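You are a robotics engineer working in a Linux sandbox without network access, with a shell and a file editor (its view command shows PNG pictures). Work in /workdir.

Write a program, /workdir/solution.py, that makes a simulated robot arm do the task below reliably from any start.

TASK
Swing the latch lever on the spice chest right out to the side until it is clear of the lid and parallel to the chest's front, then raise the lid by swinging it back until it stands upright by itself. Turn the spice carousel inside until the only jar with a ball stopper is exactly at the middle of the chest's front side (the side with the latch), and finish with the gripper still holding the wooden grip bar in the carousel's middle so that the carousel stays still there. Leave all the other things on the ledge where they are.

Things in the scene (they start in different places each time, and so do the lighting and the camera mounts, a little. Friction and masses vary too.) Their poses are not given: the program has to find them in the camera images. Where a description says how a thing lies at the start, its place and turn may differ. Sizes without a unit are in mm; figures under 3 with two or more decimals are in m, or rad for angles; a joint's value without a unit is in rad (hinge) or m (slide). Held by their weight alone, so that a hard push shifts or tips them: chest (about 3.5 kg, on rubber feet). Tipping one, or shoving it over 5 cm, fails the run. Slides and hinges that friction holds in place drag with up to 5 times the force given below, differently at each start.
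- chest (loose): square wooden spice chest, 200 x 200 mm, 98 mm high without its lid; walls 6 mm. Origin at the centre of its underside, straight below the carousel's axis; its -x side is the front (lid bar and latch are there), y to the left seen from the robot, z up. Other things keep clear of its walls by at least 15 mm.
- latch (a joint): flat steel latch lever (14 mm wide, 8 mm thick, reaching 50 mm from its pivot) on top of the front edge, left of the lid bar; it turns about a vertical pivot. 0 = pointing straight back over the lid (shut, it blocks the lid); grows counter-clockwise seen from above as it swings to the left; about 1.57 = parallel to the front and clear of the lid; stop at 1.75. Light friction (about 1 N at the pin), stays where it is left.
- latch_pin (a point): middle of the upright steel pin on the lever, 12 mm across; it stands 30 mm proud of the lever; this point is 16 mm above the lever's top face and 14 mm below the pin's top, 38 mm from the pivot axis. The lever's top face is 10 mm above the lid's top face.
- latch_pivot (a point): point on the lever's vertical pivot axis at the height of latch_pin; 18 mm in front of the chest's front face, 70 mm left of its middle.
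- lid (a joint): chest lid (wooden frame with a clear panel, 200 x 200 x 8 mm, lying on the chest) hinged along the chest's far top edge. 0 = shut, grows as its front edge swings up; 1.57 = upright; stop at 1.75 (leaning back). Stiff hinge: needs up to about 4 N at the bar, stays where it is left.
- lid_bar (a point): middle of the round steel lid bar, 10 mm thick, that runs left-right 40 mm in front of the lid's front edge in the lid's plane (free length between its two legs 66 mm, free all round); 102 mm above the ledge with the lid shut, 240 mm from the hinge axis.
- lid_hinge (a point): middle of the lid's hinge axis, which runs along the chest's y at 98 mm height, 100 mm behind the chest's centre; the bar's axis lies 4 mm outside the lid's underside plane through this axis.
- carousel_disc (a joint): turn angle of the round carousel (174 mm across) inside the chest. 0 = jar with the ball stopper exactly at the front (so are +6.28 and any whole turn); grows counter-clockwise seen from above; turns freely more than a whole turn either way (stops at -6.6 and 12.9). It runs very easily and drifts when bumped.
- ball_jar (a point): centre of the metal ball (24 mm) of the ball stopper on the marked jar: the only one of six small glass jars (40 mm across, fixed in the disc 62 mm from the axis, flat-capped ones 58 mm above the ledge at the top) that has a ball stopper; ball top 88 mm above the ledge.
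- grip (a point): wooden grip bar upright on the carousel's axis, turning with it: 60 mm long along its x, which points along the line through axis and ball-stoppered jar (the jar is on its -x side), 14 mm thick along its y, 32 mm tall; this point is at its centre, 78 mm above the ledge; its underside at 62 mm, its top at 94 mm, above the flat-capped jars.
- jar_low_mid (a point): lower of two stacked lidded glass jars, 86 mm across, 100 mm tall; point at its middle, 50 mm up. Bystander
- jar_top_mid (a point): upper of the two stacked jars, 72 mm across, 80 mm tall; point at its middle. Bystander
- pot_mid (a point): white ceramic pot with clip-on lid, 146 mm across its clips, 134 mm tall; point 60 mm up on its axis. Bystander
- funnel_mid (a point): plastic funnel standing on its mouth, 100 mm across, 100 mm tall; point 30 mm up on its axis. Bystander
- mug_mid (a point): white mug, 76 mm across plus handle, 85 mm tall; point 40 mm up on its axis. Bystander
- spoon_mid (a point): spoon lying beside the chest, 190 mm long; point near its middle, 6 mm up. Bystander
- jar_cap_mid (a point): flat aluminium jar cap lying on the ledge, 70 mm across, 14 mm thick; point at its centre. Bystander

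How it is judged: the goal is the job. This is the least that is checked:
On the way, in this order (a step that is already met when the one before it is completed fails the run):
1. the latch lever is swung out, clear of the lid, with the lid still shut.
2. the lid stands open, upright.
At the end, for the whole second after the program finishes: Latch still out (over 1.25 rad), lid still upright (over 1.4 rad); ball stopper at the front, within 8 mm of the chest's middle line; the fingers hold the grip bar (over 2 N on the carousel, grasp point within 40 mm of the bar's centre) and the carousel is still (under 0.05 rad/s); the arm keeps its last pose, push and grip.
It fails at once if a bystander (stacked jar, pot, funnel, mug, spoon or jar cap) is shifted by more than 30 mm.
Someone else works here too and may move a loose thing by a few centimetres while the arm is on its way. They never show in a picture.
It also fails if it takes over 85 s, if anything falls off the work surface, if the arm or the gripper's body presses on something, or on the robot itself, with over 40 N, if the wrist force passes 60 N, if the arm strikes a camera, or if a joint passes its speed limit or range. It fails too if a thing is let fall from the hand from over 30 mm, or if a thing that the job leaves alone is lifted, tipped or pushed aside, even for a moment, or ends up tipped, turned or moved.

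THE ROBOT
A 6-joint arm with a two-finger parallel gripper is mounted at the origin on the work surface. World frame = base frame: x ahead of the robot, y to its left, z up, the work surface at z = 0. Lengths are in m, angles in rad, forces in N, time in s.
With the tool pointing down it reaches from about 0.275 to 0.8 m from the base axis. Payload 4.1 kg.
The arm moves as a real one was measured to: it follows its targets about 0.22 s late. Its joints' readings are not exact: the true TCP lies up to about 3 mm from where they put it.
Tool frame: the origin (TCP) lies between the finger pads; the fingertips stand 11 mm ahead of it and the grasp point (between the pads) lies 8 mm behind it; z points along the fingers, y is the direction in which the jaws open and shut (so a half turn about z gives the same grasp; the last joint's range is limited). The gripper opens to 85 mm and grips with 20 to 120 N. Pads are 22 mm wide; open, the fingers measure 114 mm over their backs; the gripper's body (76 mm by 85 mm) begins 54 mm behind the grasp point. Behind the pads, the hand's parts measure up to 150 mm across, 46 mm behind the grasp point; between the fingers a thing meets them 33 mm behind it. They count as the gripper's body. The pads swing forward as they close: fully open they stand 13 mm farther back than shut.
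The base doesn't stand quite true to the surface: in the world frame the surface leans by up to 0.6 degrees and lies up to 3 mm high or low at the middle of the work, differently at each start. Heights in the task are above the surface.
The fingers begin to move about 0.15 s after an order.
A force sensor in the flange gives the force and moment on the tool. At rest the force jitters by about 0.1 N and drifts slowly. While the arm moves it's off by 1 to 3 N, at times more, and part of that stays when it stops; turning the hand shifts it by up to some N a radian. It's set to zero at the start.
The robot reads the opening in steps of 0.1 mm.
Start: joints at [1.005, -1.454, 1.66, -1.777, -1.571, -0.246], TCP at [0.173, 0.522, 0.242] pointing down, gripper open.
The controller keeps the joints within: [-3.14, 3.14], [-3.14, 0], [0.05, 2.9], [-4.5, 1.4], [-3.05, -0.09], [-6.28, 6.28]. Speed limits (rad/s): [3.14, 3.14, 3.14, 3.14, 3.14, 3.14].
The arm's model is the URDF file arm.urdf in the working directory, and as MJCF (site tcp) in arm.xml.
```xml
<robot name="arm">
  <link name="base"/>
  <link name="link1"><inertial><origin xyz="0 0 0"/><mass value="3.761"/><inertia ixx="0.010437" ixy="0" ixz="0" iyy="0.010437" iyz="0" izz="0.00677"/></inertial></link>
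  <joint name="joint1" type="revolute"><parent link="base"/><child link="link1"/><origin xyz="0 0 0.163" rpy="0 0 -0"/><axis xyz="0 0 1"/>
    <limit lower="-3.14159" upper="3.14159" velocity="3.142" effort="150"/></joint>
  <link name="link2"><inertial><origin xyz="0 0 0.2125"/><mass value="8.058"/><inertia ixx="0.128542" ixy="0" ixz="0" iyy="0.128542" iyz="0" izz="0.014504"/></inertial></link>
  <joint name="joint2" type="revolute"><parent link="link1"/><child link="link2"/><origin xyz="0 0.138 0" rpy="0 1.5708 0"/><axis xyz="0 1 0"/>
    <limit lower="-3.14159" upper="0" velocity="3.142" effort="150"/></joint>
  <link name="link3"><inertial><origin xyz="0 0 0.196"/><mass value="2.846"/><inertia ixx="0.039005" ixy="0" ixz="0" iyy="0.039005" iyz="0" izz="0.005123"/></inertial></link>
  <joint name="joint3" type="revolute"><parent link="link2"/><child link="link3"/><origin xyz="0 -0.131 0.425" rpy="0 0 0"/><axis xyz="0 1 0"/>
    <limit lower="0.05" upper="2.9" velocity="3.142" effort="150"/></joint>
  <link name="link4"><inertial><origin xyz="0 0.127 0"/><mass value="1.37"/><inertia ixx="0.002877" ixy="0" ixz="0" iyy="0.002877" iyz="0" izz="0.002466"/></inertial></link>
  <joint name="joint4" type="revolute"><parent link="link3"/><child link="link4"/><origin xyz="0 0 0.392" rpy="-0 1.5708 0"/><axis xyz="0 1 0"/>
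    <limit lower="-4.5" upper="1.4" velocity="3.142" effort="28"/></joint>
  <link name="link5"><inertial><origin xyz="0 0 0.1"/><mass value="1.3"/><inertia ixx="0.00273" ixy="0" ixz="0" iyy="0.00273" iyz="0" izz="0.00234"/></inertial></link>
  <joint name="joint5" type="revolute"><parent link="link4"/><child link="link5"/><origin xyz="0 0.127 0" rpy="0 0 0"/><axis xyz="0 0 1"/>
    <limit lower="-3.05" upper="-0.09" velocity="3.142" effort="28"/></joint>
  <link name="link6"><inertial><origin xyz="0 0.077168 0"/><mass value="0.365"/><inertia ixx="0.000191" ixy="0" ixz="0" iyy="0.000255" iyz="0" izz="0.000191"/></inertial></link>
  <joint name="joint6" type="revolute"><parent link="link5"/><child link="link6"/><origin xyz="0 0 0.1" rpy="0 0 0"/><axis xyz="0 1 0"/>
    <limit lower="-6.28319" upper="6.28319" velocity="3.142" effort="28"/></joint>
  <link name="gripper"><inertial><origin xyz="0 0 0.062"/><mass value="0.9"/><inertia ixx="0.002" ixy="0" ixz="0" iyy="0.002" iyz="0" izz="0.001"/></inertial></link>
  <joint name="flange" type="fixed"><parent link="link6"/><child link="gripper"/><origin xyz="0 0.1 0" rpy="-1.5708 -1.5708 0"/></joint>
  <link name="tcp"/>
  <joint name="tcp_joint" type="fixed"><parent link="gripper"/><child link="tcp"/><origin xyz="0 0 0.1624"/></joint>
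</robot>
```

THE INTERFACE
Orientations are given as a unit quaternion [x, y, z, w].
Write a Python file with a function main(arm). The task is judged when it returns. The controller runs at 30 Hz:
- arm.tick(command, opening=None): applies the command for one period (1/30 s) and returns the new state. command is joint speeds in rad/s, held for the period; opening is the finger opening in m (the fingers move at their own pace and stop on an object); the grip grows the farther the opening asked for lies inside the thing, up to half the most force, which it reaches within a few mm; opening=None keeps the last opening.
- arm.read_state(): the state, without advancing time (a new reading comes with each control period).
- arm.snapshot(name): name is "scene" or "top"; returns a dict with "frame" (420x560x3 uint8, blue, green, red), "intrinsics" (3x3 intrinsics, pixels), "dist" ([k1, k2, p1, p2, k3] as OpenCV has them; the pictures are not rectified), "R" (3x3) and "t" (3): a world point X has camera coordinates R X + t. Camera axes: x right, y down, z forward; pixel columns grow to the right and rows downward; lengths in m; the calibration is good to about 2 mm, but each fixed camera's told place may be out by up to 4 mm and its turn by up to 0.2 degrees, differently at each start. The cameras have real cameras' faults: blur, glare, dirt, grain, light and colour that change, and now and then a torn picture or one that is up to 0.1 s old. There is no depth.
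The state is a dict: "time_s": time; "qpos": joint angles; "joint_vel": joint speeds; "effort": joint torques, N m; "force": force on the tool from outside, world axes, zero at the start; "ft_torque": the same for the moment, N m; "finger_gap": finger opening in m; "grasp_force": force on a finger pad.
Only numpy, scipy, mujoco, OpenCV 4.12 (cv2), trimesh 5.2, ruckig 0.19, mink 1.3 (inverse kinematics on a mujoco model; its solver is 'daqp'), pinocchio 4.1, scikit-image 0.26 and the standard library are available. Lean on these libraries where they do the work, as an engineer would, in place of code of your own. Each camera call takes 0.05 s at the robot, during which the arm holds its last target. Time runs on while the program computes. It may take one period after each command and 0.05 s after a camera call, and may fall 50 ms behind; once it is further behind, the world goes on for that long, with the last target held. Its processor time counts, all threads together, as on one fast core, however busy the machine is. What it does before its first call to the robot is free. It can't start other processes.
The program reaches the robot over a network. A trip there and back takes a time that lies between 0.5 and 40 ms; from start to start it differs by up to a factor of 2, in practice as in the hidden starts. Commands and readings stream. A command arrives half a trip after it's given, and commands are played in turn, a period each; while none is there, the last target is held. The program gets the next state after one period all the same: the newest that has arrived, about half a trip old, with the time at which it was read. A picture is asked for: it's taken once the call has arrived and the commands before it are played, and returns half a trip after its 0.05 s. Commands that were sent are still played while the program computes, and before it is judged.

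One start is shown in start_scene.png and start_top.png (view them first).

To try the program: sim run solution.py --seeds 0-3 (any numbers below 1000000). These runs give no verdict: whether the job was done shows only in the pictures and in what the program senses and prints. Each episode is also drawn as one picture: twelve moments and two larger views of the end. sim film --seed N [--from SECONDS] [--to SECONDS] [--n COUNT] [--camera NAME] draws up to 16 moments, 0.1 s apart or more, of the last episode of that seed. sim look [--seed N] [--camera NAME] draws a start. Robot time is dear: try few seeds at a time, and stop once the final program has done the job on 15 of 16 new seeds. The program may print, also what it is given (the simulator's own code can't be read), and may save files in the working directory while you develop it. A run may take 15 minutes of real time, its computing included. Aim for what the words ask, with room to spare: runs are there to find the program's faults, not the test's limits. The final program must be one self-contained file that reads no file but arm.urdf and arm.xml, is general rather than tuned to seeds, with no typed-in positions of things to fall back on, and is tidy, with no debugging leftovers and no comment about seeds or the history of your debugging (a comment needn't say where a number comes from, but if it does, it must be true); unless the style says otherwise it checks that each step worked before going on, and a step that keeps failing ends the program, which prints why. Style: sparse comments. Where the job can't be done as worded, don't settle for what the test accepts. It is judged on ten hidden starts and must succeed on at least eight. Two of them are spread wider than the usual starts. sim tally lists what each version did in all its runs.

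View /workdir/start_scene.png

View /workdir/start_top.png

```bash
cd /workdir; ls -la; cat arm.xml; sim --help; sim run --help; sim look --help; sim film --help; nproc
```

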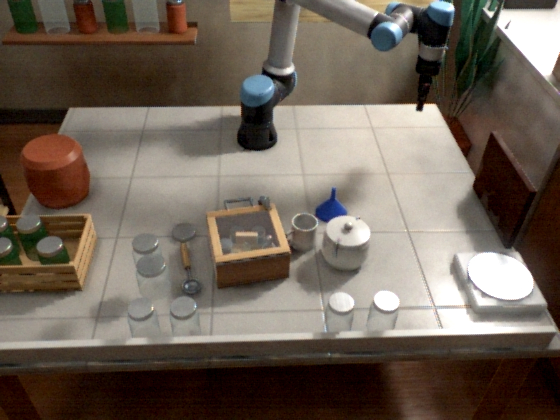

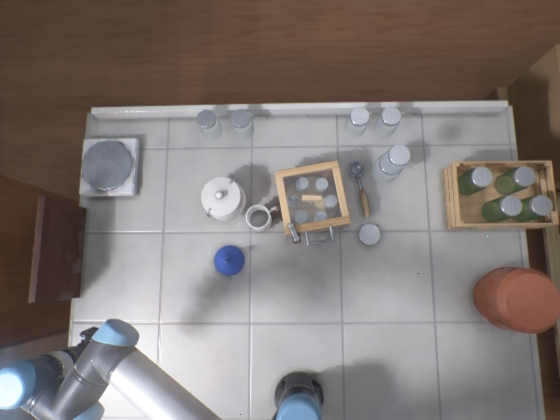

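```text
total 588
drwxr-xr-x  3 agent agent   4096 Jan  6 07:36 .
drwxr-xr-x 23 root  root    4096 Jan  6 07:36 ..
-rw-r--r--  1 agent agent   2853 Jan  1  1970 arm.urdf
-rw-r--r--  1 agent agent   1908 Jan  1  1970 arm.xml
drwxr-xr-x  2 agent agent   4096 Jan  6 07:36 pics
-rw-r--r--  1 agent agent 335591 Jan  1  1970 start_scene.png
-rw-r--r--  1 agent agent 244763 Jan  1  1970 start_top.png
<mujoco model="arm">
  <compiler angle="radian" eulerseq="XYZ"/>
  <worldbody>
    <body name="link1" pos="0 0 0.163" euler="0 0 -0">
      <joint name="joint1" axis="0 0 1" range="-3.14159 3.14159" armature="2.92"/>
      <inertial pos="0 0 0" mass="3.761" fullinertia="0.010437 0.010437 0.00677 0 0 0"/>
      <body name="link2" pos="0 0.138 0" euler="0 1.5708 0">
        <joint name="joint2" axis="0 1 0" range="-3.14159 0" armature="2.92"/>
        <inertial pos="0 0 0.2125" mass="8.058" fullinertia="0.128542 0.128542 0.014504 0 0 0"/>
        <body name="link3" pos="0 -0.131 0.425" euler="0 0 0">
          <joint name="joint3" axis="0 1 0" range="0.05 2.9" armature="2.59"/>
          <inertial pos="0 0 0.196" mass="2.846" fullinertia="0.039005 0.039005 0.005123 0 0 0"/>
          <body name="link4" pos="0 0 0.392" euler="-0 1.5708 0">
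            <joint name="joint4" axis="0 1 0" range="-4.5 1.4" armature="0.302"/>
            <inertial pos="0 0.127 0" mass="1.37" fullinertia="0.002877 0.002877 0.002466 0 0 0"/>
            <body name="link5" pos="0 0.127 0" euler="0 0 0">
              <joint name="joint5" axis="0 0 1" range="-3.05 -0.09" armature="0.297"/>
              <inertial pos="0 0 0.1" mass="1.3" fullinertia="0.00273 0.00273 0.00234 0 0 0"/>
              <body name="link6" pos="0 0 0.1" euler="0 0 0">
                <joint name="joint6" axis="0 1 0" range="-6.28319 6.28319" armature="0.292"/>
                <inertial pos="0 0.077168 0" mass="0.365" fullinertia="0.000191 0.000255 0.000191 0 0 0"/>
                <body name="gripper" pos="0 0.1 0" euler="-1.5708 -1.5708 0">
                  <inertial pos="0 0 0.062" mass="0.9" diaginertia="0.002 0.002 0.001"/>
                  <site name="tcp" pos="0 0 0.1624"/>
                </body>
              </body>
            </body>
          </body>
        </body>
      </body>
    </body>
  </worldbody>
</mujoco>usage: sim [-h] {run,look,film,tally} ...

positional arguments:
  {run,look,film,tally}

options:
  -h, --help            show this help message and exit
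usage: sim run [-h] [--seeds SEEDS] [--film] program

positional arguments:
  program

options:
  -h, --help     show this help message and exit
  --seeds SEEDS
  --film
usage: sim look [-h] [--seed SEED] [--camera CAMERA]

options:
  -h, --help       show this help message and exit
  --seed SEED
  --camera CAMERA
usage: sim film [-h] [--seed SEED] [--from START] [--to STOP] [--n N]
                [--camera CAMERA]

options:
  -h, --help       show this help message and exit
  --seed SEED
  --from START
  --to STOP
  --n N
  --camera CAMERA
4
```

```bash
cd /workdir; mkdir -p data; cat > grab.py <<'E'
import numpy as np, pickle, time, os
def main(arm):
    out={'s':arm.read_state(),'top':[],'scene':[]}
    for i in range(6):
        for n in('top','scene'):
            out[n].append(arm.snapshot(n))
    k=len(os.listdir('data'))
    pickle.dump(out,open('data/g%d.pkl'%k,'wb'))
    print(k,out['s'])
    for n in('top','scene'):
        d=out[n][0]; print(n,{a:np.round(d[a],4).tolist() for a in d if a!='frame'}, -np.array(d['R']).T@d['t'])
E
time sim run grab.py --seeds 0-3; ls data pics; sim look --seed 4; sim tally
```

```text
seed 0: ran (2.21 s)
  peaks (forces smoothed over 0.04 s; joint_speed as a share of its limit): {'wrist_N': 0.02, 'joint_speed': 0.0}
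  printed:
    3 {'time_s': 0.0, 'qpos': array([ 1.004892, -1.4535  ,  1.660008, -1.777296, -1.5708  , -0.246108]), 'joint_vel': array([ 0.00056157, -0.00023483, -0.0010265 , -0.0004536 , -0.00064961,
            0.00046229]), 'effort': array([-1.52931224e-02, -2.82785251e+01, -2.26387521e+01, -2.51326640e+00,
            3.24050992e-03,  2.12480190e-03]), 'force': array([0., 0., 0.]), 'ft_torque': array([-7.82615668e-05, -1.10116525e-03,  6.66106310e-04]), 'grasp_force': 0.0, 'finger_gap': 0.08536500000000001}
    top {'intrinsics': [[381.2375, 0.0, 283.7525], [0.0, 380.765, 210.5938], [0.0, 0.0, 1.0]], 'dist': [-0.0547, 0.0589, -0.0007, 0.0007, -0.0194], 'R': [[-0.0059, -1.0, -0.0036], [-0.9867, 0.0064, -0.1622], [0.1622, 0.0026, -0.9867]], 't': [0.0173, 0.5729, 1.157]} [0.3777182  0.0106796  1.23471278]
    scene {'intrinsics': [[532.175, 0.0, 272.5], [0.0, 532.175, 216.9375], [0.0, 0.0, 1.0]], 'dist': [0.0151, 0.0, 0.0, 0.0, 0.0], 'R': [[0.077, 0.997, 0.0102], [0.6838, -0.0454, -0.7283], [-0.7256, 0.0631, -0.6852]], 't': [-0.0741, -0.3, 1.9933]} [ 1.65718668 -0.06549839  1.14803222]
seed 1: ran (2.29 s)
  peaks (forces smoothed over 0.04 s; joint_speed as a share of its limit): {'wrist_N': 0.03, 'joint_speed': 0.0}
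  printed:
    1 {'time_s': 0.0, 'qpos': array([ 1.004904, -1.4535  ,  1.659996, -1.777308, -1.5708  , -0.246096]), 'joint_vel': array([-7.46439094e-05,  2.75693367e-04, -7.12039527e-04,  1.05656926e-04,
            9.55979312e-04,  8.55700599e-04]), 'effort': array([-2.71804556e-01, -2.79152448e+01, -2.26925593e+01, -2.52815301e+00,
            3.32152222e-03,  4.88402587e-03]), 'force': array([0., 0., 0.]), 'ft_torque': array([0.01276313, 0.00850826, 0.00480929]), 'grasp_force': 0.0, 'finger_gap': 0.08536500000000001}
    top {'intrinsics': [[381.2375, 0.0, 283.7525], [0.0, 380.765, 210.5938], [0.0, 0.0, 1.0]], 'dist': [-0.0547, 0.0589, -0.0007, 0.0007, -0.0194], 'R': [[-0.02, -0.9998, -0.0021], [-0.9865, 0.0201, -0.1626], [0.1626, -0.0011, -0.9867]], 't': [0.0382, 0.5715, 1.1788]} [0.37287249 0.02805799 1.25615148]
    scene {'intrinsics': [[532.175, 0.0, 272.5], [0.0, 532.175, 216.9375], [0.0, 0.0, 1.0]], 'dist': [0.0151, 0.0, 0.0, 0.0, 0.0], 'R': [[0.1022, 0.9948, 0.0056], [0.6644, -0.0641, -0.7446], [-0.7404, 0.0798, -0.6675]], 't': [-0.0965, -0.2941, 1.9758]} [ 1.66805821 -0.08049981  1.10033687]
seed 2: ran (2.23 s)
  peaks (forces smoothed over 0.04 s; joint_speed as a share of its limit): {'wrist_N': 0.02, 'joint_speed': 0.0}
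  printed:
    2 {'time_s': 0.0, 'qpos': array([ 1.004904, -1.4535  ,  1.660008, -1.777296, -1.5708  , -0.246096]), 'joint_vel': array([-4.48658658e-05, -4.42746329e-04,  4.15827129e-04,  3.04302264e-04,
            3.73969396e-04, -6.38432265e-04]), 'effort': array([ 4.57553301e-02, -2.83746664e+01, -2.26260669e+01, -2.50984233e+00,
            5.20741253e-03, -3.85941554e-03]), 'force': array([0., 0., 0.]), 'ft_torque': array([-0.00019593,  0.0018542 ,  0.00139824]), 'grasp_force': 0.0, 'finger_gap': 0.08536500000000001}
    top {'intrinsics': [[381.2375, 0.0, 283.7525], [0.0, 380.765, 210.5938], [0.0, 0.0, 1.0]], 'dist': [-0.0547, 0.0589, -0.0007, 0.0007, -0.0194], 'R': [[0.0147, -0.9997, 0.021], [-0.9858, -0.018, -0.1668], [0.1672, -0.0182, -0.9858]], 't': [0.0047, 0.5751, 1.1779]} [0.36993648 0.03655773 1.25697472]
    scene {'intrinsics': [[532.175, 0.0, 272.5], [0.0, 532.175, 216.9375], [0.0, 0.0, 1.0]], 'dist': [0.0151, 0.0, 0.0, 0.0, 0.0], 'R': [[0.0797, 0.9968, -0.0106], [0.6807, -0.0622, -0.7299], [-0.7282, 0.051, -0.6834]], 't': [-0.0592, -0.3158, 1.9983]} [ 1.67493483 -0.06243107  1.13457697]
seed 3: ran (2.23 s)
  peaks (forces smoothed over 0.04 s; joint_speed as a share of its limit): {'wrist_N': 0.02, 'joint_speed': 0.0}
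  printed:
    0 {'time_s': 0.0, 'qpos': array([ 1.004904, -1.4535  ,  1.659996, -1.777296, -1.5708  , -0.246096]), 'joint_vel': array([-0.00021641,  0.00029795,  0.00022674,  0.00101211, -0.00022439,
           -0.00046564]), 'effort': array([ 3.12313934e-01, -2.84198242e+01, -2.26208064e+01, -2.50226764e+00,
            2.22956528e-02, -7.42070214e-04]), 'force': array([0., 0., 0.]), 'ft_torque': array([-0.0100477 ,  0.00157375,  0.00765962]), 'grasp_force': 0.0, 'finger_gap': 0.08536500000000001}
    top {'intrinsics': [[381.2375, 0.0, 283.7525], [0.0, 380.765, 210.5938], [0.0, 0.0, 1.0]], 'dist': [-0.0547, 0.0589, -0.0007, 0.0007, -0.0194], 'R': [[0.0232, -0.9997, -0.0108], [-0.989, -0.0214, -0.1463], [0.1461, 0.0141, -0.9892]], 't': [0.0296, 0.553, 1.1866]} [0.37293449 0.02474013 1.25501108]
    scene {'intrinsics': [[532.175, 0.0, 272.5], [0.0, 532.175, 216.9375], [0.0, 0.0, 1.0]], 'dist': [0.0151, 0.0, 0.0, 0.0, 0.0], 'R': [[0.0816, 0.9967, -0.0017], [0.6879, -0.0576, -0.7235], [-0.7212, 0.0578, -0.6903]], 't': [-0.0603, -0.3218, 1.9937]} [ 1.66419827 -0.07373282  1.14334566]
4 run
data:
g0.pkl
g1.pkl
g2.pkl
g3.pkl

pics:
picture: /workdir/pics/look_1.png
version 1, grab.py: 4 runs, on seeds 0-3; peak wrist force 0 N, highest fall 0 mm, largest shift of a thing to be left alone 0 mm
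The program as it stands hasn't run.

real	0m12.334s
user	0m0.028s
sys	0m0.009s
```

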